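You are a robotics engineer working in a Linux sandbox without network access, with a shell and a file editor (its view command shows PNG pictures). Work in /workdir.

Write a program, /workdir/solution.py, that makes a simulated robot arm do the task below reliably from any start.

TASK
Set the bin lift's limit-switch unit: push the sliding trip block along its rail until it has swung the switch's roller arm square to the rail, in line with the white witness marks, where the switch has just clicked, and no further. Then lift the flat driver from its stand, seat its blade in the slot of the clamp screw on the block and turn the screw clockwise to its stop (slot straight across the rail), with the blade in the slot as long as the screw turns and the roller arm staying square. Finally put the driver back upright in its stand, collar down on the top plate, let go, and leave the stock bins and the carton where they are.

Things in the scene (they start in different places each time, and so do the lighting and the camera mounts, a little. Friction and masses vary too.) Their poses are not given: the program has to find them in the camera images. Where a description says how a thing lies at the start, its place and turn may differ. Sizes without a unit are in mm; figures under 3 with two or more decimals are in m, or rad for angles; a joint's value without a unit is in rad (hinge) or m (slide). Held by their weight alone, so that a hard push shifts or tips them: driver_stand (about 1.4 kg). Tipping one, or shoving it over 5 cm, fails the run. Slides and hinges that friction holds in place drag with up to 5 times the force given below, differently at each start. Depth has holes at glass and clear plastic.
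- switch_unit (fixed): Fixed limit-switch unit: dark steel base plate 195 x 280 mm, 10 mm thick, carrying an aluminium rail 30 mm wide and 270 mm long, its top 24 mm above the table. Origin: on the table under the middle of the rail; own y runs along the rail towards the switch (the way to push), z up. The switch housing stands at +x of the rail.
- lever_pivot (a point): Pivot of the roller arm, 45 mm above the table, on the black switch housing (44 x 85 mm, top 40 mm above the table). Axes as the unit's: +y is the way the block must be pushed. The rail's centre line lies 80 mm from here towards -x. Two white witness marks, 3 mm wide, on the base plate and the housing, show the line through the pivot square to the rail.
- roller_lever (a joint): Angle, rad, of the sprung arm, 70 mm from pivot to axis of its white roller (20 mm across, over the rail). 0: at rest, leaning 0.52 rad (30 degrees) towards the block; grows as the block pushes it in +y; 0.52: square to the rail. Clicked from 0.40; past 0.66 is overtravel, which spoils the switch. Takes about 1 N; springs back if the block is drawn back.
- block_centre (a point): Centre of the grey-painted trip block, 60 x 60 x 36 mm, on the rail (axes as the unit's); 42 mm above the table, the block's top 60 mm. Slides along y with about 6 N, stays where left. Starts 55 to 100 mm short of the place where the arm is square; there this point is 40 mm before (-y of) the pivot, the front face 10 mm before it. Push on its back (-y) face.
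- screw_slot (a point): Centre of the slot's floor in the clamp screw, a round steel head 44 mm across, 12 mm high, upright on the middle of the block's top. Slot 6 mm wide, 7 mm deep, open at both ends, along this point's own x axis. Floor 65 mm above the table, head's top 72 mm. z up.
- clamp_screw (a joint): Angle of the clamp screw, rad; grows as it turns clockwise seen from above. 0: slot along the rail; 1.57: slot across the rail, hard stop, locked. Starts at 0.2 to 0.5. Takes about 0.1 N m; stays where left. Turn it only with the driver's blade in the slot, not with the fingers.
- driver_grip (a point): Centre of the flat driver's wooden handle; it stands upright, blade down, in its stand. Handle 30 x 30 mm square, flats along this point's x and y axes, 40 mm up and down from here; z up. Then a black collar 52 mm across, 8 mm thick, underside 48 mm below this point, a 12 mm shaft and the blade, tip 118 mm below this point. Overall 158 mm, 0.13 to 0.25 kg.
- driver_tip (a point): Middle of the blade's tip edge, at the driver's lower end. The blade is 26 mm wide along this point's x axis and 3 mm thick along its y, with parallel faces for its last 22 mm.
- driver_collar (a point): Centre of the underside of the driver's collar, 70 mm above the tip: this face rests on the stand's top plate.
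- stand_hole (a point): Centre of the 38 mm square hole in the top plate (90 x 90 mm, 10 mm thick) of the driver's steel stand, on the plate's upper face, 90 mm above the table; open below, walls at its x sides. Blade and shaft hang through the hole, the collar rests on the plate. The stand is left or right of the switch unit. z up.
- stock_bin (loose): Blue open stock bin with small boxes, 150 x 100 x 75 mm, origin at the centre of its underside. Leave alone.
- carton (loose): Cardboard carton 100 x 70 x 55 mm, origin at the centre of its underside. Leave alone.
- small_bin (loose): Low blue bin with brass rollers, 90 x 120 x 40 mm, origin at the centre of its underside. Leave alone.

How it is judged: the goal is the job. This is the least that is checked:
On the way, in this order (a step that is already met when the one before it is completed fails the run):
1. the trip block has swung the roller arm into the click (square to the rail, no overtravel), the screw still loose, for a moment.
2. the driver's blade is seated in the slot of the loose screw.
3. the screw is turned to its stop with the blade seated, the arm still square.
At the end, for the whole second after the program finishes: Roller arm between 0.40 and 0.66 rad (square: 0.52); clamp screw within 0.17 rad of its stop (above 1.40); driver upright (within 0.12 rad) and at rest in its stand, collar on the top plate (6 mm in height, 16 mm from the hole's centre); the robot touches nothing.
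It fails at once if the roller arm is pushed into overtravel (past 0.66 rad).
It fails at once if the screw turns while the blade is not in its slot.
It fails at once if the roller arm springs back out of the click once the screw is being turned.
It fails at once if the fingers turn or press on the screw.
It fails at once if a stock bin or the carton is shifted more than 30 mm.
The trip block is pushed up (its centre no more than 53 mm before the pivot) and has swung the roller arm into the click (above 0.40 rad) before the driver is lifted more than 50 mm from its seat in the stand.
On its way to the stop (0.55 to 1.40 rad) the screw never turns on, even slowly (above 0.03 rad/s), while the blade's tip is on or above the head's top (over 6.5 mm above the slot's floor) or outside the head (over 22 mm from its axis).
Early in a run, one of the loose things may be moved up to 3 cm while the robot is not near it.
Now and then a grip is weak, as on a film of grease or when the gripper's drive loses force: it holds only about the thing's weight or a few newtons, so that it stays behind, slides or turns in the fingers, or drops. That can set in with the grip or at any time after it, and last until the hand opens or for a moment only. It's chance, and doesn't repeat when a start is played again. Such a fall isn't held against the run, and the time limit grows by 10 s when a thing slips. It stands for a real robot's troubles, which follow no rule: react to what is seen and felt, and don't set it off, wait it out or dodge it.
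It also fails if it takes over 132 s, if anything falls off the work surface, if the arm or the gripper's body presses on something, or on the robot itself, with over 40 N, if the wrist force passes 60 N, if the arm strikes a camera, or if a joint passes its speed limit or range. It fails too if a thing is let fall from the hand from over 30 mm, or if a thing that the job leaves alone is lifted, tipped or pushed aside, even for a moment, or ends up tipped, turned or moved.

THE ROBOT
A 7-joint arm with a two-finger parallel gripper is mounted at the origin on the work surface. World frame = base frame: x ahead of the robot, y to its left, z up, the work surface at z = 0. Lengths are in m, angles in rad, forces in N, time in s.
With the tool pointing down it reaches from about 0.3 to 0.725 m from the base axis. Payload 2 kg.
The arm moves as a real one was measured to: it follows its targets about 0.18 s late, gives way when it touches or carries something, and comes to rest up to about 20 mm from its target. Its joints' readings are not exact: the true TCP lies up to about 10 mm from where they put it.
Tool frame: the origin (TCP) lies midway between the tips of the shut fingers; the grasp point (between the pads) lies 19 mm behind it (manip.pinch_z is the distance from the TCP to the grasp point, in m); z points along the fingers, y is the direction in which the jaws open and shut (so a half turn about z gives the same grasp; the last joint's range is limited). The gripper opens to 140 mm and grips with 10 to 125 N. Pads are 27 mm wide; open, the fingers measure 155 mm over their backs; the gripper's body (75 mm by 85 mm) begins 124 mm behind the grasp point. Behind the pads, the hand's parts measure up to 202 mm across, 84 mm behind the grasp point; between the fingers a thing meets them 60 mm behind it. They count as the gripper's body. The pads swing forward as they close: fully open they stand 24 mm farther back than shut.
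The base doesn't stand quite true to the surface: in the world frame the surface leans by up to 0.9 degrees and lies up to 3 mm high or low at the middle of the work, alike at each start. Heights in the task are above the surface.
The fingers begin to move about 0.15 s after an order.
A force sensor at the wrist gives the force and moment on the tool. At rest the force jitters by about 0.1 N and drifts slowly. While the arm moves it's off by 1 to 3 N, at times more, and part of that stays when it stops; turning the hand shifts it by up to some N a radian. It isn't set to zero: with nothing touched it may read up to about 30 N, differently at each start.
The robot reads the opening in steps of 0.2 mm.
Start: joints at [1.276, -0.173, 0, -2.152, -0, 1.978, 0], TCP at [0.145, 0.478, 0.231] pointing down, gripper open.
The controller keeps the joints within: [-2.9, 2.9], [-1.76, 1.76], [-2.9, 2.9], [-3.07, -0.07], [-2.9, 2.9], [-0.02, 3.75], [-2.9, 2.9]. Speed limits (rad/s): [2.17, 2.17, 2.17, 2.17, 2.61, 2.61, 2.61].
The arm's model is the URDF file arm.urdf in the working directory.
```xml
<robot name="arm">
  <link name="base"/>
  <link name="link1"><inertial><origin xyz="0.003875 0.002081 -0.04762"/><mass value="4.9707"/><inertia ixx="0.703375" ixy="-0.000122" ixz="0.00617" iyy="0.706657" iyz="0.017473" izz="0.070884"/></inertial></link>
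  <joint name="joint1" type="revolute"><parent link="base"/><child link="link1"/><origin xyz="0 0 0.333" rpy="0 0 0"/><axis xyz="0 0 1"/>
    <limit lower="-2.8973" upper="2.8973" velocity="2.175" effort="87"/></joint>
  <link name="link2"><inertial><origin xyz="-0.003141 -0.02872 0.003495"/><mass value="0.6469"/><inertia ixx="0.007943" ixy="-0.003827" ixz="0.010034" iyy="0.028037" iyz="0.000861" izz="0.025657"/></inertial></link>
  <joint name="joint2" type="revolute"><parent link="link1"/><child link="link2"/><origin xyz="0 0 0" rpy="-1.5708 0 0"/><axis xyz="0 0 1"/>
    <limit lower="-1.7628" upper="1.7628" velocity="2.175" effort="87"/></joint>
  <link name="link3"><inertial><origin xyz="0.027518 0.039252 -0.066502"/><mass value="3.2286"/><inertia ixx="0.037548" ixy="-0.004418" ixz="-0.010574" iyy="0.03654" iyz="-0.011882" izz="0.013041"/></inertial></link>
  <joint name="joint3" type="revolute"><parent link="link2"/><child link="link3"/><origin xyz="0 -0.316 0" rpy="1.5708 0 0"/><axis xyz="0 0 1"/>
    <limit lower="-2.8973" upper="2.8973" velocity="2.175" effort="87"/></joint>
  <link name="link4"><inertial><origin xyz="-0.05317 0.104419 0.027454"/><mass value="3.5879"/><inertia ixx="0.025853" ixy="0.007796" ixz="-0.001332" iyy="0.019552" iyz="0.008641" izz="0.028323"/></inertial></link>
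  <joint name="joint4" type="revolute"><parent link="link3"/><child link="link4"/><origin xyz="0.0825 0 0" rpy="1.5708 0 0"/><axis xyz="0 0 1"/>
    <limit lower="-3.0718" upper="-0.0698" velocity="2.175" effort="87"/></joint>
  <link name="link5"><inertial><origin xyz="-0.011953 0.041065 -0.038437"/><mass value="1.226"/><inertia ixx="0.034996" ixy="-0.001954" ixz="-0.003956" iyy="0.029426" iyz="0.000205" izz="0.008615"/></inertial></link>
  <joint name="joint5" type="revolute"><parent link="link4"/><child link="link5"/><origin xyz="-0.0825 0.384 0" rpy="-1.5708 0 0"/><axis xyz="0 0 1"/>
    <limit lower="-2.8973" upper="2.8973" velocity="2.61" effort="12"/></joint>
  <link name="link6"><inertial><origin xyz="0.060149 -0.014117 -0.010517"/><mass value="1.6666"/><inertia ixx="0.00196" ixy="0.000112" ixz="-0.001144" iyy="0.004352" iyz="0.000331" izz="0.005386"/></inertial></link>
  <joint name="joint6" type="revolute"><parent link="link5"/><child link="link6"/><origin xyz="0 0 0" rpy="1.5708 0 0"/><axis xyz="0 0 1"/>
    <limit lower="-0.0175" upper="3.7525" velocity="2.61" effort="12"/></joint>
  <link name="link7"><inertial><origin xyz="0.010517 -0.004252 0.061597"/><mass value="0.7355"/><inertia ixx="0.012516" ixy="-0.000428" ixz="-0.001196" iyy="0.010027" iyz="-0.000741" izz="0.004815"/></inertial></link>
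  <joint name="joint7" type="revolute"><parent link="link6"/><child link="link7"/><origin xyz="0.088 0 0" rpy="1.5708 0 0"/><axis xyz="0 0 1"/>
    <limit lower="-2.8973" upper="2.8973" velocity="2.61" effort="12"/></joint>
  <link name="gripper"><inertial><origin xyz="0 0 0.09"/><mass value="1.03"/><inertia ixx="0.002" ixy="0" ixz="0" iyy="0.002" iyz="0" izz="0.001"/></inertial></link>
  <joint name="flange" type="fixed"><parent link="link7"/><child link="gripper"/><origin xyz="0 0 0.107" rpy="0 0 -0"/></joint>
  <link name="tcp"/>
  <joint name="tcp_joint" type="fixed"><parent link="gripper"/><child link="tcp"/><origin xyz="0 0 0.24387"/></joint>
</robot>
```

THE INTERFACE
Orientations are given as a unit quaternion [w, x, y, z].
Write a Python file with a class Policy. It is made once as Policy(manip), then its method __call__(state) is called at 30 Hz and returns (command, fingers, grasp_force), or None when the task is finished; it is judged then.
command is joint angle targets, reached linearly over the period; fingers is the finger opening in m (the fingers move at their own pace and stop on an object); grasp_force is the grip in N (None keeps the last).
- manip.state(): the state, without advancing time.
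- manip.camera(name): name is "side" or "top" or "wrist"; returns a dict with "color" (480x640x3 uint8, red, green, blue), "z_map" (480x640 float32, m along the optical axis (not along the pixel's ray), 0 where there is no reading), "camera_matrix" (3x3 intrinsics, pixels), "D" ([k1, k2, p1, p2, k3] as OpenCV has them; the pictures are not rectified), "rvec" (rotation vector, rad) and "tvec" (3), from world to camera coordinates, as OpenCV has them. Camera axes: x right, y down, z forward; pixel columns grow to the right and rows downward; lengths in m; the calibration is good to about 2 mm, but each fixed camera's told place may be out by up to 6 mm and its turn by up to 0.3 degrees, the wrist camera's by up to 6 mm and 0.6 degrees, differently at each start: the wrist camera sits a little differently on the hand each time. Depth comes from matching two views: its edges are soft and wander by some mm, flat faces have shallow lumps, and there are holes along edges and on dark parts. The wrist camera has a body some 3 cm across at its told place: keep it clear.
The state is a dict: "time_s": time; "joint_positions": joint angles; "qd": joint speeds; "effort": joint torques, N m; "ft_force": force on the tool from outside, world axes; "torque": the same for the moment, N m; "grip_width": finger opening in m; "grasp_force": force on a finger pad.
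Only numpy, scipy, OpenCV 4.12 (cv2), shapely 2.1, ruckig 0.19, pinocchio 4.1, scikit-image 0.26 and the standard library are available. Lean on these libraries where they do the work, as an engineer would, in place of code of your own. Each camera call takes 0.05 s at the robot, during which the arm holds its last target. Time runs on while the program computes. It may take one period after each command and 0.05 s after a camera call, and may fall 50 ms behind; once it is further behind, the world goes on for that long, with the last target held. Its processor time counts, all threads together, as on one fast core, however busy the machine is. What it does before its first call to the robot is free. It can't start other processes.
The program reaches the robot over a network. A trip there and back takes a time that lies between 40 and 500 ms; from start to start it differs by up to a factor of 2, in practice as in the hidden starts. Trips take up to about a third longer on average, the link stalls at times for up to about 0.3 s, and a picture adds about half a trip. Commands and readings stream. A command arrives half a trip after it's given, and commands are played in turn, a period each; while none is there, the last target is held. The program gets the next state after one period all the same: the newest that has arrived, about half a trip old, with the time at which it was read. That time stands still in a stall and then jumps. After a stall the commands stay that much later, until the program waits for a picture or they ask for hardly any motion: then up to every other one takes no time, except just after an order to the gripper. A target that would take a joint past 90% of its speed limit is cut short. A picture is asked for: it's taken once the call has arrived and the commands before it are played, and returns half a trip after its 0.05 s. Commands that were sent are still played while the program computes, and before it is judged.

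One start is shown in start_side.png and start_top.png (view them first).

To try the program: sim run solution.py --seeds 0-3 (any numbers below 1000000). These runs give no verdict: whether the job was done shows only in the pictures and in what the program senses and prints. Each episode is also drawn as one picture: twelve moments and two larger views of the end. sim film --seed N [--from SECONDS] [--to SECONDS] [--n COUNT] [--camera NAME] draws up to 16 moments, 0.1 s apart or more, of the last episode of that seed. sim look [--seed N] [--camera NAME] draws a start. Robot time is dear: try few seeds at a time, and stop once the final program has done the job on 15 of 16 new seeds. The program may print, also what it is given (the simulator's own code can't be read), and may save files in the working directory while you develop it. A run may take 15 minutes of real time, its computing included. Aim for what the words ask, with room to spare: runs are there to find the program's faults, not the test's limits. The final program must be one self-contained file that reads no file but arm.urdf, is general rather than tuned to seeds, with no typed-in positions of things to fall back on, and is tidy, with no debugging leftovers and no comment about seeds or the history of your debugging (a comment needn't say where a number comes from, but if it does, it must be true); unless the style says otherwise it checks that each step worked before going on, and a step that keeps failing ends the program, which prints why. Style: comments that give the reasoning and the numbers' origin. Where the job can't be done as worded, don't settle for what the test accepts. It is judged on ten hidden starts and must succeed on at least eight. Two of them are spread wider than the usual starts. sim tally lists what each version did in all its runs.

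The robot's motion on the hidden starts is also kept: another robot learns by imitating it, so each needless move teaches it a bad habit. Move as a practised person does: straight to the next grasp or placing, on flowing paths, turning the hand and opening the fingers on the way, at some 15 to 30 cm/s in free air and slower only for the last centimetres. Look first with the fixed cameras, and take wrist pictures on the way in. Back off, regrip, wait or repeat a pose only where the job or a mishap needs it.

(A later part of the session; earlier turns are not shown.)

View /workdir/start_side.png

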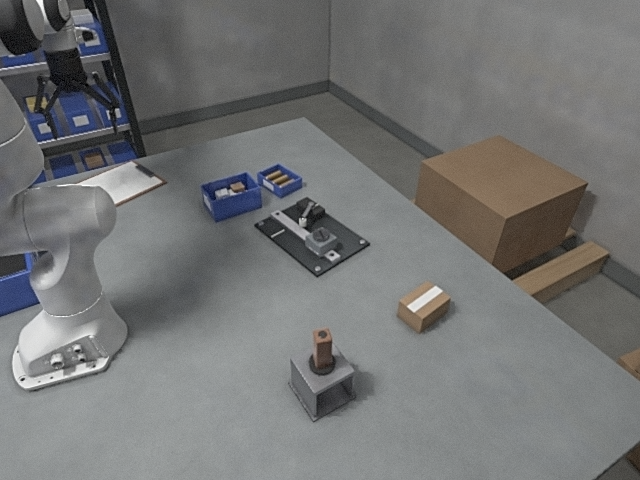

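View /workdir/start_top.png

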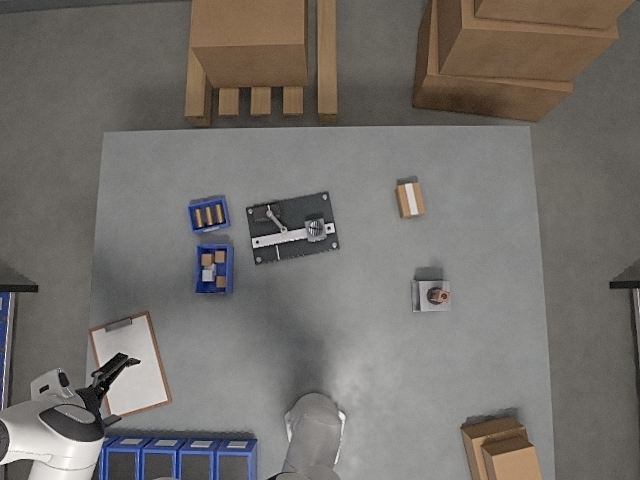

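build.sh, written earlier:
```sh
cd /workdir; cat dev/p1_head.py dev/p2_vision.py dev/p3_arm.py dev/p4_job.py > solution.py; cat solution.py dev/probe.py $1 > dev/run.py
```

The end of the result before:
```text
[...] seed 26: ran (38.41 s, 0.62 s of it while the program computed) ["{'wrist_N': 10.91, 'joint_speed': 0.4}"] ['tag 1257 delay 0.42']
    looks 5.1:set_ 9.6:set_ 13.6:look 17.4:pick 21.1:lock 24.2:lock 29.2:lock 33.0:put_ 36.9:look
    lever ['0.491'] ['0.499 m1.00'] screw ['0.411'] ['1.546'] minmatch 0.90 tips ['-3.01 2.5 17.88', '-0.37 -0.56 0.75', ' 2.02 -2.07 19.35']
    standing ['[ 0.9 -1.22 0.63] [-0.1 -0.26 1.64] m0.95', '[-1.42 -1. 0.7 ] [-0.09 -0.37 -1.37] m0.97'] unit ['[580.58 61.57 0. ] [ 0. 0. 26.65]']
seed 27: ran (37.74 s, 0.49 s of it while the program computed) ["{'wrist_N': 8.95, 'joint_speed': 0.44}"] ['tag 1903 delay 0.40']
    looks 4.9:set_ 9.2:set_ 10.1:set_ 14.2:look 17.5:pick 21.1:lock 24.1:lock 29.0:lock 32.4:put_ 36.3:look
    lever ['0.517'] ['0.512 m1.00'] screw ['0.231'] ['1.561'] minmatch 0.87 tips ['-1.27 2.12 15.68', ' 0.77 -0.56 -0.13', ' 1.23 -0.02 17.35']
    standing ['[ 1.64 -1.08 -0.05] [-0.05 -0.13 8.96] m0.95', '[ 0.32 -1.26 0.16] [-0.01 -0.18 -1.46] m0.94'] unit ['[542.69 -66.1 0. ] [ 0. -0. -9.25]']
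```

```bash
cd /workdir; python3 dev/show.py 8280 20 30; cp pics/b.png pics/c.png; python3 dev/show.py 2818; sim tally | tail -4
```

View /workdir/pics/b.png

View /workdir/pics/c.png

```text
version 6, dev/run.py: 3 runs, on seeds 0-2; peak wrist force 9 N, highest fall 0 mm, largest shift of a thing to be left alone 0 mm
version 7, dev/run.py: 4 runs, on seeds 5,7,9-10; peak wrist force 9 N, highest fall 0 mm, largest shift of a thing to be left alone 0 mm
version 8, dev/run.py: 8 runs, on seeds 20-27; peak wrist force 11 N, highest fall 0 mm, largest shift of a thing to be left alone 0 mm
The program as it stands hasn't run.
```

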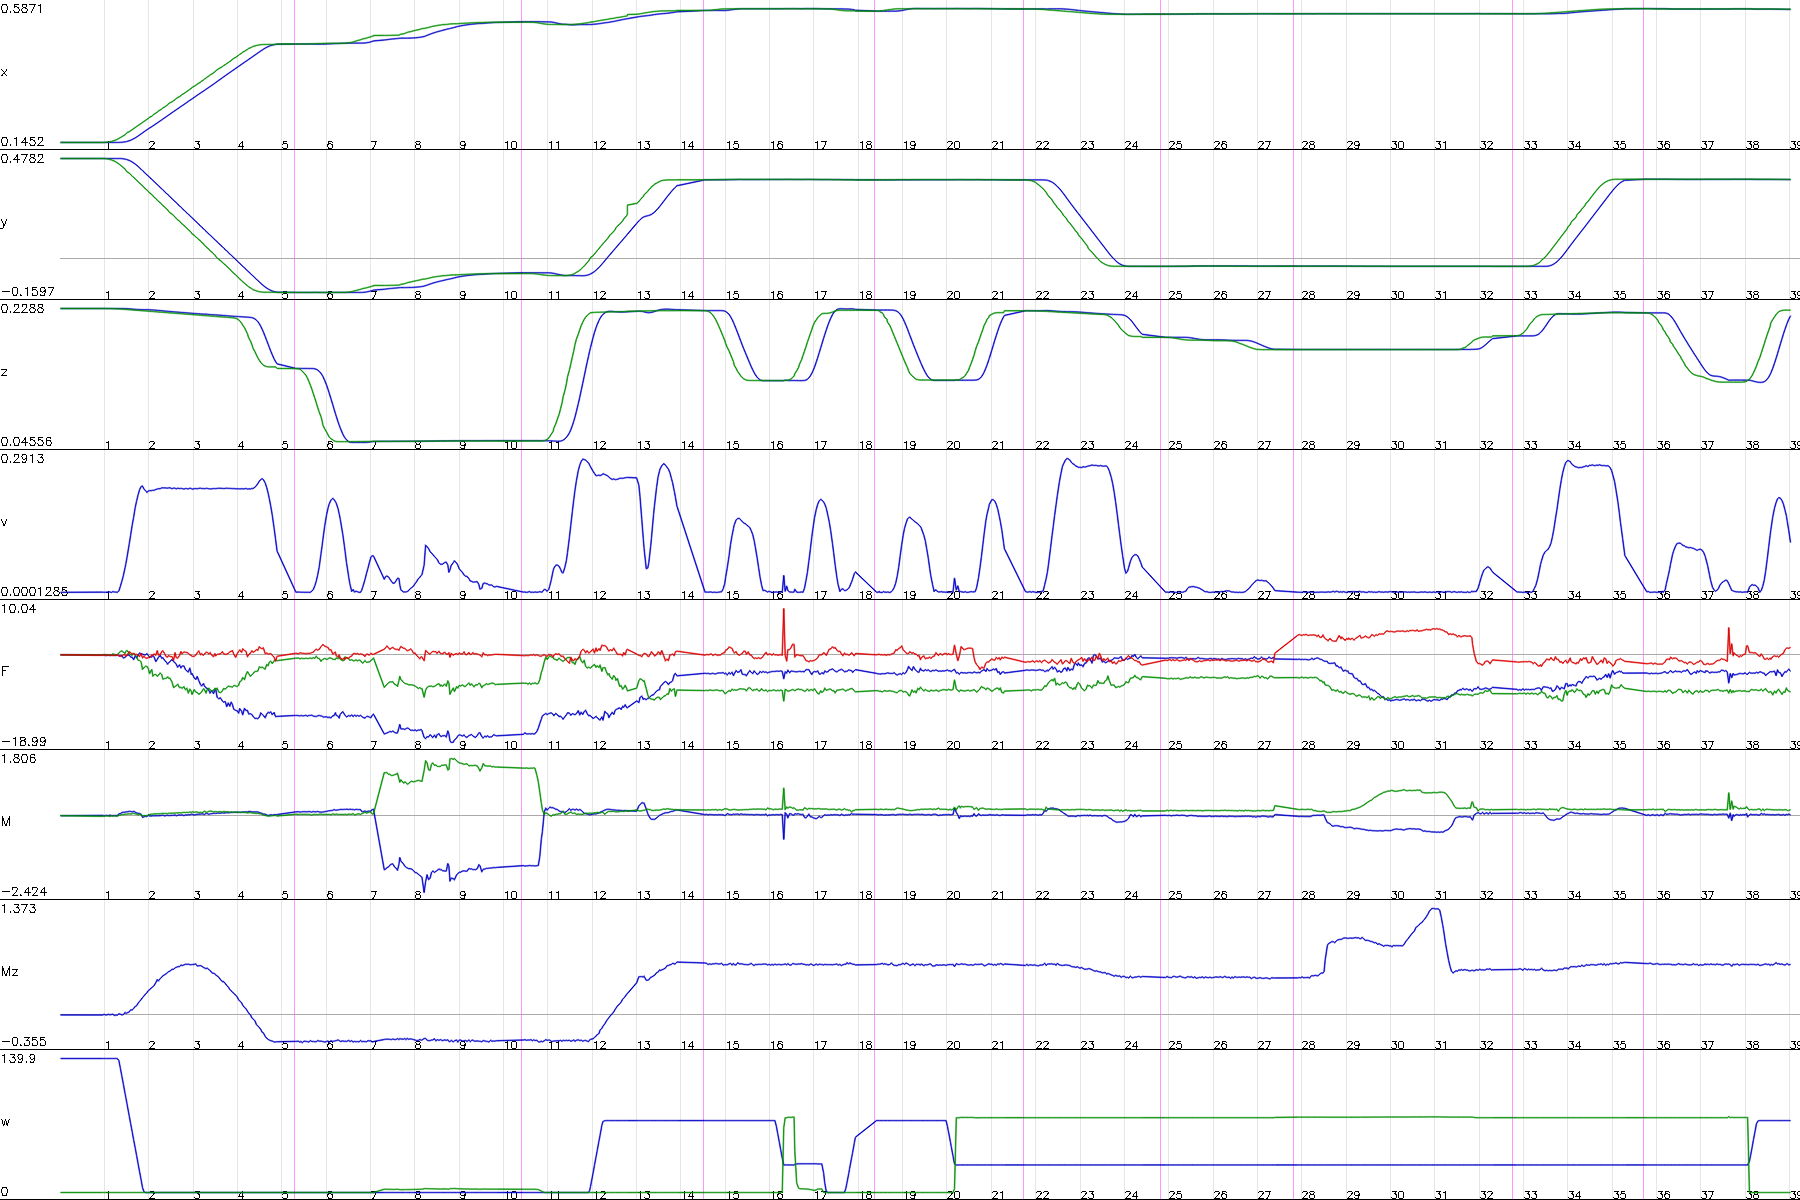

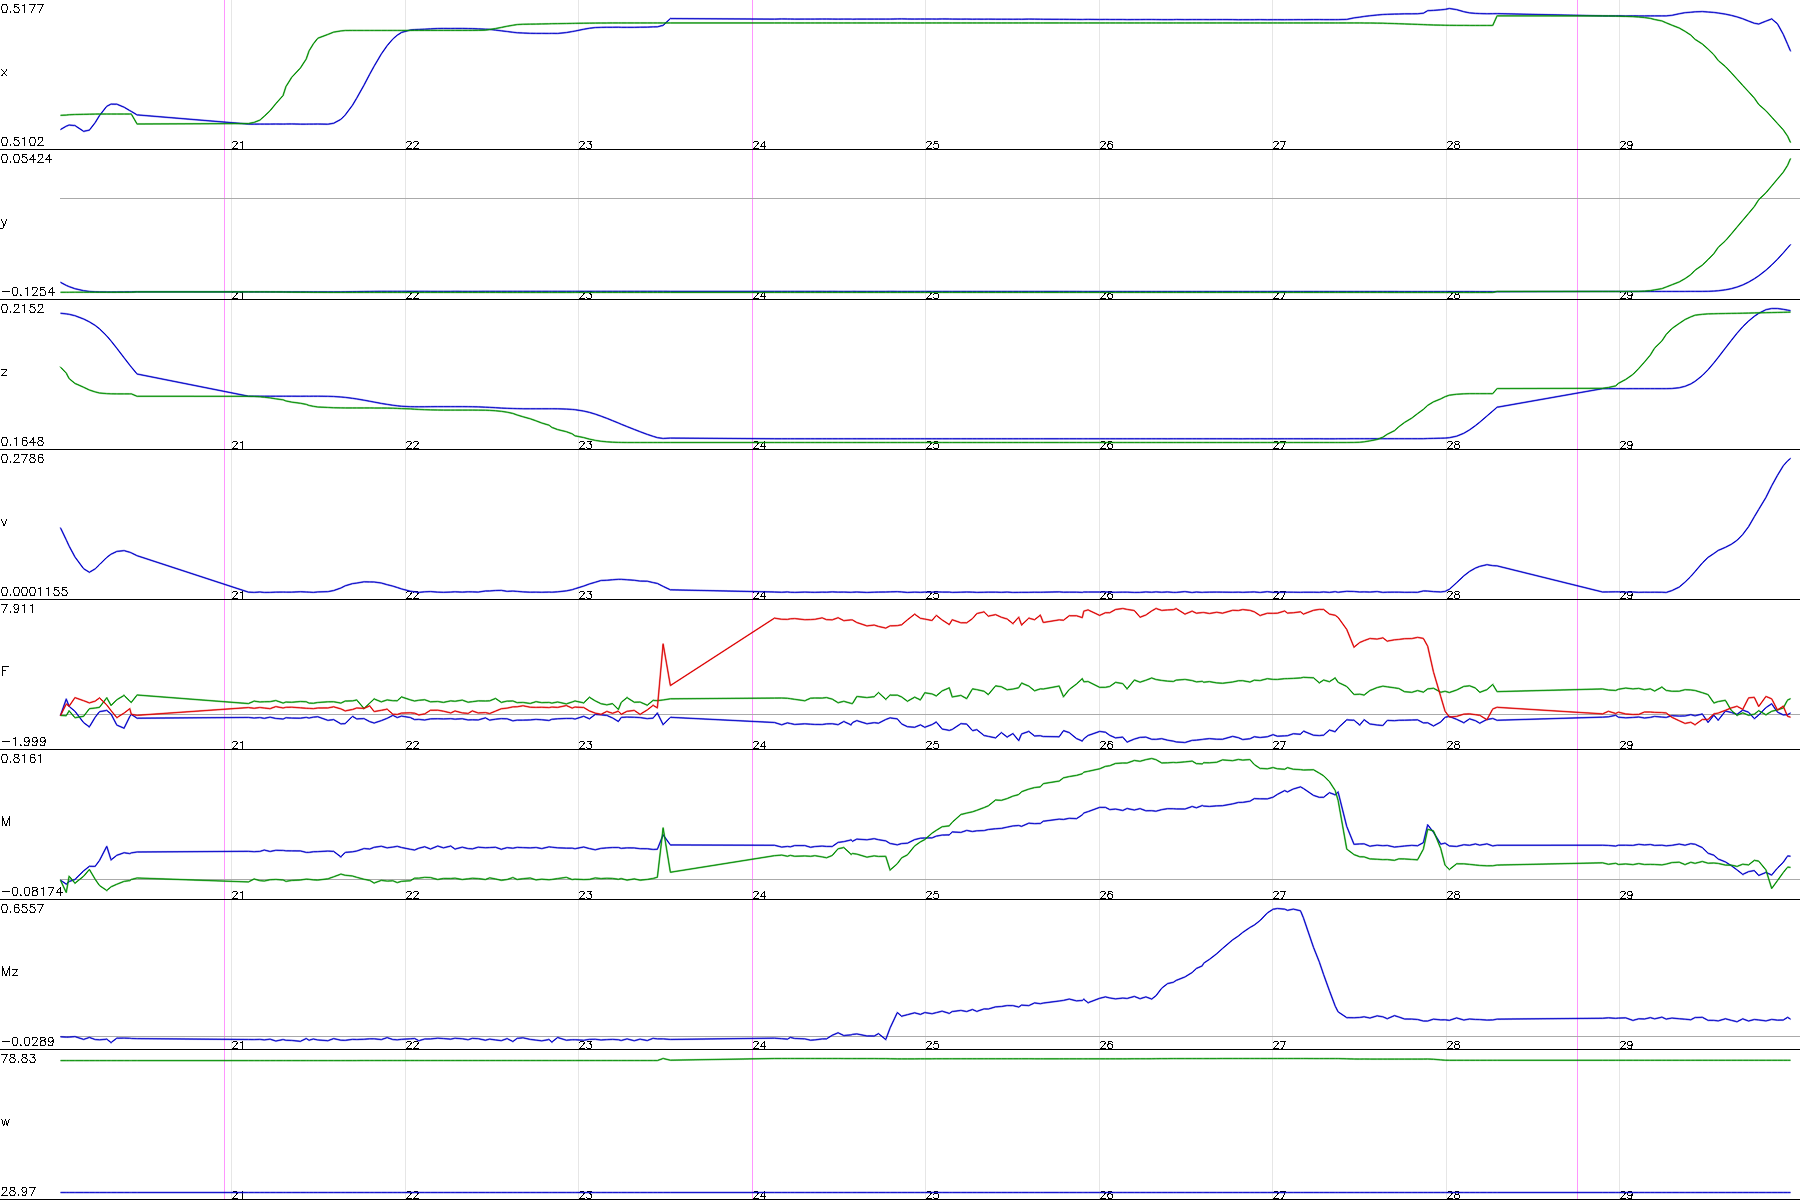

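```bash
cd /workdir; python3 - <<'E'
import sys; sys.path.insert(0,'/workdir/dev'); from ed import edit
s=open('/workdir/dev/p4_job.py').read()
old=s[s.index('    def carry(self'):s.index('    def look_at_driver')]
edit('p4_job.py',old,'''    def carry(self, *legs, wary=False):
        """Move with the driver. Stop, and return True, if it runs into something or, when wary, if the grip gives."""
        self.arm.load, sound = DRIVER_WEIGHT * Z, not self.slipped
        # The force is compared with that of a moment before, because turning the hand shifts the sensor's zero.
        forces = deque(maxlen=20)

        def trouble():
            forces.append(self.felt("ft_force")[2])
            return self.hand_empty() or forces[-1] - forces[0] > 8 or (wary and sound and self.slipped)

        stopped = yield from self.move(*legs, until=trouble)
        if self.hand_empty():
            raise Dropped
        return stopped

    def legs_over(self, tip, height, start, in_hand):
        """Legs that raise the blade's tip to a height, take it across, and lower it to a pose."""
        end = tip @ frame(-TIP * Z) @ inverse(in_hand)
        rise, fall = height - TIP - (start @ in_hand)[2, 3], height - tip[2, 3]
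        return [Leg(shifted(start, rise * Z), 0.2, blend=0.7 * abs(rise)),
                Leg(shifted(end, fall * Z), blend=fall), Leg(end, 0.08)]

    def bring_tip_to(self, tip, height):
        for _ in range(4):
            if not (yield from self.carry(*self.legs_over(tip, height, self.hand, self.in_hand), wary=True)):
                return
            self.look_at_driver(free=False)  # the tip may hang lower now
        raise Failure("the driver keeps running into something")

''',
s[s.index('        yield from self.carry(Leg(shifted(self.aim, self.lift_for'):s.index('            self.seat = frame(self.stand[:3, 3] - COLLAR_UNDER * Z, heading(self.tip)')],
'''        yield from self.carry(Leg(shifted(self.aim, (OVER_UNIT - TIP - driver[2, 3]) * Z), 0.2), wary=from_stand)
        # A driver that has slid in the fingers would still be in the hole, and drag the stand along.
        self.look_at_driver(allowed=6 * MM)
        return from_stand

    def above_stand(self, yaw):
        return frame((*self.stand[:2, 3], OVER_STAND), yaw * Z)

    def put_in_stand(self):
        for _ in range(4):
            if length((self.tip - self.stand)[:2, 3]) > 15 * MM or lean(self.tip) > 0.1:
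                yield from self.bring_tip_to(self.above_stand(heading(self.seat)), OVER_STAND)
                self.stand = measure_stand(self.look_at_driver(), self.stand)
''',
'Leg(shifted(down, 6 * MM * Z), 0.1, blend=4 * MM)','Leg(shifted(down, 6 * MM * Z), 0.12, blend=6 * MM)',
'''        over = self.holding_tip_at(at_height(self.slot(), CARRY))
        pressing = yield from self.carry(Leg(over, blend=25 * MM), Leg(shifted(over, (HOVER - CARRY) * Z), 0.08))
''','''        yield from self.bring_tip_to(at_height(self.slot(), HOVER), OVER_UNIT)
''',
'''        offsets, across, stop_felt = iter(np.array([0, 1.5, -1.5, 3, -3]) * MM), 0.0, False
''','''        offsets, across = iter(np.array([0, 1.5, -1.5, 3, -3]) * MM), 0.0
        pressing = stop_felt = False
''',
'SCREW_STOP - 0.08','SCREW_STOP - 0.1','torque > 1.0 or','torque > 1.5 or',
'''CARRY = STAND_TOP + 22 * MM  # height of the blade's tip that clears the stand and the bins (75 mm)
HOVER = HEAD_TOP + 10 * MM  # height of the blade's tip for the last look at the slot
''','''# Heights of the blade's tip: on the ways to the screw and to the stand, and for the last look at the slot.
OVER_UNIT, OVER_STAND, HOVER = HEAD_TOP + 45 * MM, STAND_TOP + 40 * MM, HEAD_TOP + 10 * MM
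''',
'onward = self.legs_to_stand(grasp, in_hand, yaw)','onward = self.legs_over(self.above_stand(yaw), OVER_STAND, grasp, in_hand)',
'COLLAR_UNDER - CARRY + TIP','COLLAR_UNDER - OVER_STAND + TIP')
E
cat > dev/inject.py <<'E'
    _call=__call__; inj=0; n=0
    def __call__(s,st):
        r=s._call(st)
        if r is None: return r
        names=[]; g=s.job
        while g is not None: names.append(g.gi_code.co_name); g=g.gi_yieldfrom
        if all(w in names for w in WHERE): s.n+=1
        if s.inj==0 and s.n==AFTER: s.inj=1; print('INJECT %.1f'%st['time_s'],names)
        if s.inj>0:
            s.inj+=1
            if s.fingers>0 or s.inj>TICKS+1: s.inj=-1
            else: return r[0],(0 if st['grasp_force']<1 and WIDTH>.045 else WIDTH),r[2]
        return r
E
cat > dev/inj.sh <<'E'
cd /workdir; sh dev/build.sh dev/inject.py; echo "WHERE,AFTER,TICKS,WIDTH=$2" >> dev/run.py; sim run dev/run.py --seeds $1 | python3 dev/sum.py
E
sh dev/inj.sh 30 "['turn_screw'],25,999,.036"; sh dev/inj.sh 31 "['lock_screw','bring_tip_to'],28,10,.04"
```

```text
seed 30: ran (44.13 s, 0.75 s of it while the program computed) ["{'wrist_N': 12.34, 'joint_speed': 0.63}"] ['tag 8983 delay 0.47']
    looks 5.5:set_ 10.2:set_ 13.5:look 17.1:pick 20.5:lock 23.6:lock 27.2:lock 30.3:regr 30.8:lock 35.2:lock 38.3:put_ 42.6:look
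    lever ['0.498'] ['0.500 m1.00'] screw ['0.473'] ['1.549'] minmatch 0.91 tips ['-1.61 4.21 15.04', '-0.41 -0.89 0.48', '-1.09 0.38 0.46', '-0.75 0.64 0.44', '-0.72 0.37 17.7 ']
    standing ['[0.2 0.26 0.28] [ 0.02 -0.01 4.32] m0.92', '[-0.6 -1.04 0.16] [0.02 0.01 1.16] m0.92'] unit ['[ 420.24 -100.38 0. ] [ 0. 0. 15.24]']
  !!     INJECT 24.5 ['run', 'lock_screw', 'turn_screw']
seed 31: ran (25.94 s, 0.58 s of it while the program computed) ["{'wrist_N': 8.22, 'joint_speed': 0.55}"] ['tag 5989 delay 0.50']
    looks 5.4:set_ 10.0:set_ 11.1:set_ 14.7:look 18.6:pick 22.1:sear 24.3:reac
    lever ['0.519'] ['0.519 m0.88'] screw ['0.375'] ['0.375'] minmatch 0.79 tips []
    standing ['[-0.36 -0.51 0.1 ] [ 0.06 -0.54 -12.21] m0.99'] unit ['[557.12 -7.2 0. ] [ 0. 0. 12.31]']
  !!     INJECT 19.5 ['run', 'lock_screw', 'bring_tip_to', 'carry', 'move']
  !!     Stopped: the fallen driver lies where the hand cannot take it.
```

```bash
cd /workdir; python3 dev/show.py 5989 17 30
```

View /workdir/pics/a.png

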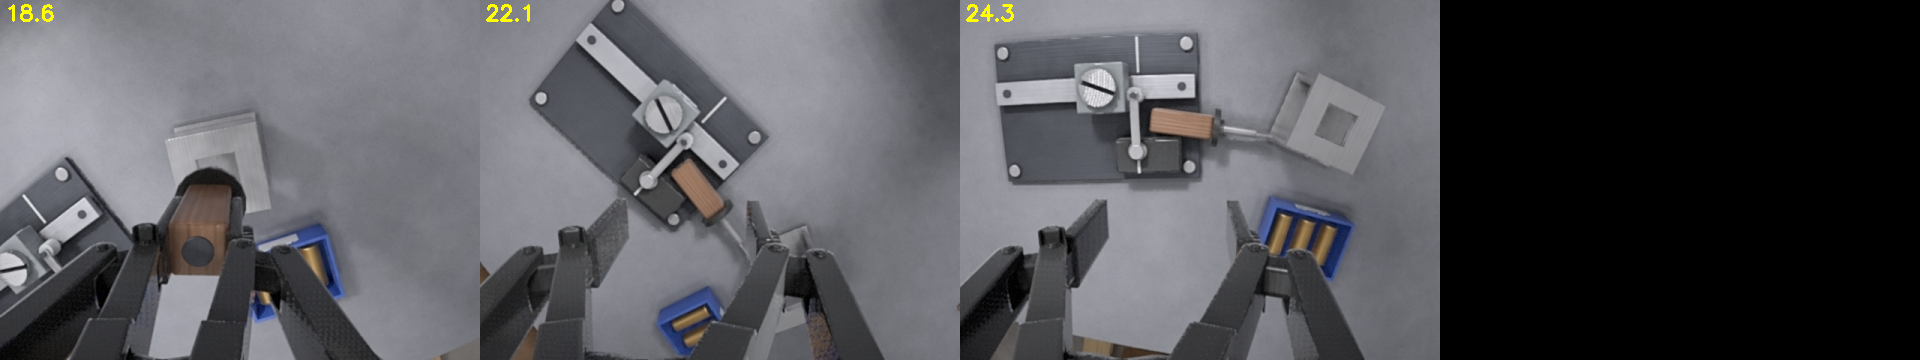

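```bash
cd /workdir; python3 - <<'E'
import sys; sys.path.insert(0,'/workdir/dev'); from ed import edit
s=open('/workdir/dev/p4_job.py').read()
edit('p4_job.py',s[s.index('    def plan_regrasp'):s.index('            ready = grasp @ frame(-70')],'''    def clear_grasps(self, view, driver):
        """Grasps and finger openings with which the hand touches nothing else, the most comfortable first.

        On a lying driver the hand slants, to share the quarter turn between picking up and putting down.
        """
        points = view.points()
        handle = (abs(view.points(driver)) < np.array([HANDLE_HALF, HANDLE_HALF, HANDLE_TOP]) + 6 * MM).all(1)
        others = points[~handle & (points[:, 2] > 4 * MM) & (points[:, 2] < 0.2) & (length(points - driver[:3, 3], axis=1) < 0.3)][::3]
        options = []
        for quarter, pitch in product(range(4), np.radians([0, 25, -25, 45, -45, 60, -60, 75, -75])):
            rolled = driver @ frame(turn=quarter * np.pi / 2 * Z)
            slant = lean(self.grasp_for(rolled, pitch) @ DOWN)
            if slant > 1.0:
                continue
            for along, back, opening in product((0, -15, 15), (0, 6, 12), (56, 42)):
                # With a negative pitch the blade points to the camera's side, where it can be seen.
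                cost = slant ** 2 + pitch ** 2 + 0.3 * (pitch > 0) + 0.02 * (abs(along) + back - opening)
                options.append((cost, self.grasp_for(rolled @ frame(along * MM * Z), pitch) @ frame(-back * MM * Z), opening))
        for _, grasp, opening in sorted(options, key=lambda option: option[0]):
            # The hand as boxes (centre, half sizes), after the text's measures: fingers, links, body, camera.
            boxes = np.array([[(0, 0, -33), (15, opening / 2 + 9, 33)], [(0, 0, -105), (22, 80, 40)],
                              [(0, 0, -215), (45, 50, 75)], [self.mount[:3, 3] / MM, (25, 25, 25)]]) * MM
            if (transform(grasp, boxes[:, 0])[:, 2] - boxes[:, 1] @ abs(grasp[2, :3])).min() > MM:
                seen = transform(inverse(grasp), others)
                if (abs(seen[seen[:, 2] < 0] - boxes[:, :1]) < boxes[:, 1:]).all(2).sum() < 3:
                    yield grasp, opening * MM

    def plan_regrasp(self, view, driver):
        """Legs to a clear grasp that the arm can reach, and from which it can stand the driver in its stand."""
        for grasp, opening in islice(self.clear_grasps(view, driver), 40):
''')
E
sh dev/build.sh; cat > dev/t8.py <<'E'
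import sys,pickle,time; sys.path[:0]=['dev','.']
from solution import *
np.set_printoptions(suppress=True,precision=2,linewidth=180)
log,pics=pickle.load(open('data/r%s.pkl'%sys.argv[1],'rb')); p=pics[int(sys.argv[2])]
top=View('top',pics[0]); top.pose=top.levelling(.5*X)@top.pose
v=View('wrist',p); v.pose=p['pose']; d=fallen_driver(v,top); print(d)
class M: pinch_z=.0188
P=Policy(M); P.state=p['state']; P.arm.reference=P.joints; P.arm.trim(P.joints,p['hand']); P.mount=inverse(p['hand'])@p['pose']; P.stand=p['stand']; P.seat=P.stand
t=time.process_time()
for g,o in islice(P.clear_grasps(v,d),6): T=inverse(d)@g@DOWN; print(o,T[:3,3]*1e3,np.degrees([lean(T),lean(g@DOWN)]))
legs=P.plan_regrasp(v,d); print(time.process_time()-t); path=P.arm.plan(legs,P.joints); ih=inverse(legs[-1].pose)@d
way=P.arm.plan(P.legs_over(P.above_stand(heading(P.seat)),OVER_STAND,legs[-1].pose,ih),path[-1]); print(len(path),path[-1],len(way),way[-1])
if len(sys.argv)>3:
  v.cloud=v.cloud[:1]
  for st in((.52,.45),(.32,-.35)):
    P.stand=frame((*st,.09))
    for pos in((.4,.15*np.sign(st[1])),(.6,.25*np.sign(st[1]))):
      q=P.joints; q=P.arm.plan([Leg(frame((*pos,.28),np.arctan2(pos[1],pos[0])*Z)@DOWN)],q)[-1]; P.arm.reference=q
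      for yaw in range(0,360,45):
        d=frame((*pos,.021),np.radians(yaw)*Z)@frame(turn=np.radians(97)*Y); t=time.process_time()
        try:
            legs=P.plan_regrasp(v,d); path=P.arm.plan(legs,q); ih=inverse(legs[-1].pose)@d; way=P.arm.plan(P.legs_over(P.above_stand(heading(P.seat)),OVER_STAND,legs[-1].pose,ih),path[-1])
            print(st,pos,yaw,len(path),path[-1],len(way),way[-1],'%.0f'%np.degrees(np.arctan2(ih[0,2],-ih[2,2])),'%.1fs'%(time.process_time()-t))
        except Failure: print(st,pos,yaw,'FAIL')
E
python3 dev/t8.py 5989 -1 all
```

```text
[[-0.    1.    0.06  0.58]
 [ 0.01  0.06 -1.    0.12]
 [-1.   -0.   -0.02  0.03]
 [ 0.    0.    0.    1.  ]]
Traceback (most recent call last):
  File "/workdir/dev/t8.py", line 10, in <module>
    for g,o in islice(P.clear_grasps(v,d),6): T=inverse(d)@g@DOWN; print(o,T[:3,3]*1e3,np.degrees([lean(T),lean(g@DOWN)]))
               ^^^^^^
NameError: name 'islice' is not defined. Did you mean: 'slice'?
```

```bash
cd /workdir; sed -i 's/from itertools import product/from itertools import islice, product/' dev/p1_head.py; sh dev/build.sh; python3 dev/t8.py 5989 -1 all
```

```text
[[-0.    1.    0.06  0.58]
 [ 0.01  0.06 -1.    0.12]
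 [-1.   -0.   -0.02  0.03]
 [ 0.    0.    0.    1.  ]]
Traceback (most recent call last):
  File "/workdir/dev/t8.py", line 11, in <module>
    legs=P.plan_regrasp(v,d); print(time.process_time()-t); path=P.arm.plan(legs,P.joints); ih=inverse(legs[-1].pose)@d
  File "/workdir/solution.py", line 1262, in plan_regrasp
    raise Failure("the fallen driver lies where the hand cannot take it")
solution.Failure: the fallen driver lies where the hand cannot take it
```

```bash
cd /workdir; wc -l dev/p?_*.py; grep -hE "^\s*def " solution.py | sort | uniq -d; cat > dev/t9.py <<'E'
exec(open('dev/t8.py').read().split('t=time.process_time()')[0])
Q=v.points(d)*1e3; 
for z in range(-50,61,10):
    k=abs(Q[:,2]-z)<5
    print(z,[ int(-Q[k&(abs(Q[:,1]-y)<1.5),0].min()) if (k&(abs(Q[:,1]-y)<1.5)).any() else None for y in range(-36,37,3)])
E
python3 dev/t9.py 5989 -1
```

```text
   87 dev/p1_head.py
  465 dev/p2_vision.py
  141 dev/p3_arm.py
  569 dev/p4_job.py
 1262 total
    def place(v):
[[-0.    1.    0.06  0.58]
 [ 0.01  0.06 -1.    0.12]
 [-1.   -0.   -0.02  0.03]
 [ 0.    0.    0.    1.  ]]
-50 [-24, -24, -25, -16, 9, 13, 17, 19, 20, 25, 23, 25, 25, 25, 25, 23, 23, 21, 19, 351, 378, 379, 381, 381, 382]
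-40 [-24, -24, -23, -24, 0, 13, 17, 20, 22, 24, 25, 26, 26, 27, 26, 23, 22, 20, 17, 406, 404, 400, 395, 392, 388]
-30 [-24, -24, -24, -24, -24, -25, -19, 13, 16, 16, 16, 16, 17, 15, 17, 16, 15, 9, None, 408, 398, 389, 388, 370, 372]
-20 [-16, -15, -15, -14, -15, -14, -14, 11, 16, 16, 16, 16, 16, 16, 16, 16, 16, 12, 0, 407, 404, 400, 400, 397, 390]
-10 [0, -3, -14, -14, -15, -14, -13, 14, 16, 16, 16, 15, 16, 16, 15, 16, 14, 1, -5, -13, -14, -14, 401, 399, 394]
0 [0, -3, -14, -14, -14, -13, -14, 9, 15, 15, 16, 16, 16, 16, 16, 16, 14, 12, 5, 14, 410, 409, 405, 401, 395]
10 [0, 0, -12, -13, -13, -14, -11, 14, 16, 16, 14, 17, 16, 16, 16, 16, 15, 10, 8, 15, 411, 411, 398, 399, 396]
20 [1, 0, -4, -14, -14, -13, -11, 16, 15, 16, 16, 15, 16, 17, 16, 16, 16, 10, -10, 13, 15, 408, 406, 405, 385]
30 [0, 0, 0, -6, -13, -13, -10, 14, 16, 15, 16, 15, 15, 16, 16, 16, 16, 11, -4, 1, 15, 332, 333, 376, 377]
40 [0, 0, 0, -2, -12, -13, -11, 8, 12, 14, 13, 9, 12, 12, 15, 15, 11, 1, -11, -13, 14, 334, 334, 390, 393]
50 [24, 25, 25, 25, 25, -12, -13, 26, 30, 27, 30, 30, 30, 30, 30, 29, 30, 31, 31, 31, 30, 31, 32, 379, 385]
60 [26, 32, 33, 33, 31, 30, 31, 31, 30, 31, 30, 29, 30, 30, 31, 30, 30, 31, 30, 26, 26, 27, 27, 30, 369]
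```

```bash
cd /workdir; sed -i '/^legs=P.plan/d;/^way=P.arm/d' dev/t8.py; python3 dev/t8.py 5989 -1 all
```

```text
[[-0.    1.    0.06  0.58]
 [ 0.01  0.06 -1.    0.12]
 [-1.   -0.   -0.02  0.03]
 [ 0.    0.    0.    1.  ]]
(0.52, 0.45) (0.4, np.float64(0.15)) 0 103 [ 0.23  0.76 -0.01 -1.54  0.17  1.44  0.16] 116 [ 0.38  0.67 -0.   -1.14  0.7   1.49 -2.04] 45 0.5s
(0.52, 0.45) (0.4, np.float64(0.15)) 45 103 [ 0.53  0.75 -0.01 -1.56 -0.21  1.45 -0.18] 106 [ 0.83 -0.05 -0.01 -2.4   0.81  3.19 -0.79] 45 0.3s
(0.52, 0.45) (0.4, np.float64(0.15)) 90 115 [ 0.79  0.5  -0.   -2.04 -0.61  1.78 -0.4 ] 111 [ 0.83 -0.05 -0.01 -2.4   0.81  3.19 -0.79] 45 0.3s
(0.52, 0.45) (0.4, np.float64(0.15)) 135 132 [ 0.9   0.19 -0.   -2.6  -1.23  2.15 -0.39] 111 [ 0.83 -0.05 -0.01 -2.4   0.81  3.19 -0.79] 45 0.3s
(0.52, 0.45) (0.4, np.float64(0.15)) 180 147 [ 0.23 -0.09 -0.01 -2.81 -1.4   3.05 -1.55] 121 [ 0.32  0.26 -0.03 -2.15  1.62  1.96 -2.41] 75 1.1s
(0.52, 0.45) (0.4, np.float64(0.15)) 225 145 [ 0.49 -0.09 -0.01 -2.81  1.35  3.04  1.51] 129 [ 1.06  0.18  0.02 -2.28 -1.81  2.06  2.48] 75 1.1s
(0.52, 0.45) (0.4, np.float64(0.15)) 270 131 [-0.16  0.2  -0.01 -2.56  1.16  2.14  0.41] 116 [ 0.83 -0.05 -0.01 -2.4   0.81  3.19 -0.79] 45 0.3s
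(0.52, 0.45) (0.4, np.float64(0.15)) 315 114 [-0.04  0.52 -0.01 -1.99  0.57  1.75  0.4 ] 104 [ 0.83 -0.05 -0.01 -2.4   0.81  3.19 -0.79] 45 0.4s
(0.52, 0.45) (0.6, np.float64(0.25)) 0 FAIL
(0.52, 0.45) (0.6, np.float64(0.25)) 45 FAIL
(0.52, 0.45) (0.6, np.float64(0.25)) 90 109 [ 0.63  0.84 -0.01 -1.32 -0.52  1.75 -0.73] 94 [ 0.3   0.84  0.   -1.02  0.9   1.35 -2.1 ] 60 0.9s
(0.52, 0.45) (0.6, np.float64(0.25)) 135 132 [ 0.75  0.6  -0.01 -1.92 -1.19  2.12 -0.71] 94 [ 0.48  0.1  -0.   -2.05  1.    2.31 -1.75] 45 0.3s
(0.52, 0.45) (0.6, np.float64(0.25)) 180 150 [ 0.52  0.36 -0.01 -2.32 -2.32  2.57 -0.4 ] 116 [ 0.83 -0.05 -0.01 -2.4   0.81  3.19 -0.79] 45 0.3s
(0.52, 0.45) (0.6, np.float64(0.25)) 225 150 [ 0.29  0.36 -0.01 -2.32  2.35  2.59  0.38] 130 [ 0.82 -0.05 -0.   -2.4   0.81  3.19 -0.79] 45 0.3s
(0.52, 0.45) (0.6, np.float64(0.25)) 270 132 [ 0.06  0.59 -0.01 -1.93  1.19  2.14  0.72] 116 [ 0.83 -0.05 -0.   -2.4   0.81  3.19 -0.79] 45 0.3s
(0.52, 0.45) (0.6, np.float64(0.25)) 315 109 [ 0.18  0.83 -0.01 -1.33  0.52  1.75  0.75] 91 [ 1.14  0.67 -0.01 -1.33 -0.96  1.53  2.14] 60 0.9s
(0.32, -0.35) (0.4, np.float64(-0.15)) 0 103 [-0.2   0.77 -0.01 -1.54 -0.17  1.44 -0.16] 116 [-0.35 -0.07 -0.02 -2.17 -0.72  1.7   2.25] 45 0.2s
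(0.32, -0.35) (0.4, np.float64(-0.15)) 45 114 [ 0.06  0.53 -0.01 -1.99 -0.57  1.75 -0.39] 130 [-0.35 -0.07 -0.02 -2.17 -0.72  1.7   2.25] 45 0.2s
(0.32, -0.35) (0.4, np.float64(-0.15)) 90 131 [ 0.19  0.21 -0.01 -2.56 -1.16  2.13 -0.4 ] 104 [-1.16 -0.54 -0.05 -2.7   0.96  2.25 -1.81] 45 0.2s
(0.32, -0.35) (0.4, np.float64(-0.15)) 135 145 [-0.44 -0.12 -0.02 -2.84 -1.39  3.01 -1.45] 122 [-1.47 -0.29 -0.06 -2.76  1.44  1.83 -2.48] 75 0.6s
(0.32, -0.35) (0.4, np.float64(-0.15)) 180 147 [-0.19 -0.08 -0.01 -2.81  1.4   3.07  1.55] 124 [-0.19  0.31  0.   -2.04 -0.95  1.38  2.53] 75 1.0s
(0.32, -0.35) (0.4, np.float64(-0.15)) 225 132 [-0.87  0.17 -0.02 -2.61  1.23  2.16  0.4 ] 94 [-0.48 -0.6  -0.   -2.75 -1.02  2.3   1.77] 45 0.2s
(0.32, -0.35) (0.4, np.float64(-0.15)) 270 115 [-0.76  0.49 -0.02 -2.04  0.61  1.79  0.41] 94 [-0.35 -0.07 -0.01 -2.17 -0.72  1.7   2.25] 45 0.2s
(0.32, -0.35) (0.4, np.float64(-0.15)) 315 103 [-0.51  0.75 -0.02 -1.56  0.21  1.45  0.19] 116 [-0.52  0.37 -0.02 -1.53 -0.39  1.25  2.61] 45 0.2s
(0.32, -0.35) (0.6, np.float64(-0.25)) 0 FAIL
(0.32, -0.35) (0.6, np.float64(-0.25)) 45 109 [-0.16  0.84 -0.01 -1.33 -0.52  1.75 -0.74] 130 [-0.24  0.12 -0.02 -2.12 -0.85  1.56  2.42] 60 0.6s
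(0.32, -0.35) (0.6, np.float64(-0.25)) 90 132 [-0.03  0.6  -0.01 -1.93 -1.19  2.13 -0.71] 130 [-0.46 -0.6  -0.02 -2.75 -1.03  2.3   1.77] 45 0.2s
(0.32, -0.35) (0.6, np.float64(-0.25)) 135 150 [-0.26  0.36 -0.01 -2.32 -2.33  2.57 -0.39] 127 [-1.16 -0.54 -0.05 -2.7   0.96  2.25 -1.81] 45 0.2s
(0.32, -0.35) (0.6, np.float64(-0.25)) 180 150 [-0.49  0.36 -0.02 -2.32  2.34  2.58  0.39] 171 [-0.47 -0.6  -0.   -2.75 -1.03  2.3   1.77] 45 0.2s
(0.32, -0.35) (0.6, np.float64(-0.25)) 225 132 [-0.73  0.59 -0.02 -1.93  1.19  2.13  0.72] 91 [-0.35 -0.07 -0.01 -2.17 -0.72  1.7   2.25] 45 0.2s
(0.32, -0.35) (0.6, np.float64(-0.25)) 270 109 [-0.61  0.84 -0.02 -1.32  0.53  1.75  0.74] 104 [-0.47  0.64 -0.02 -1.29 -0.49  1.03  2.61] 60 0.6s
(0.32, -0.35) (0.6, np.float64(-0.25)) 315 FAIL
```

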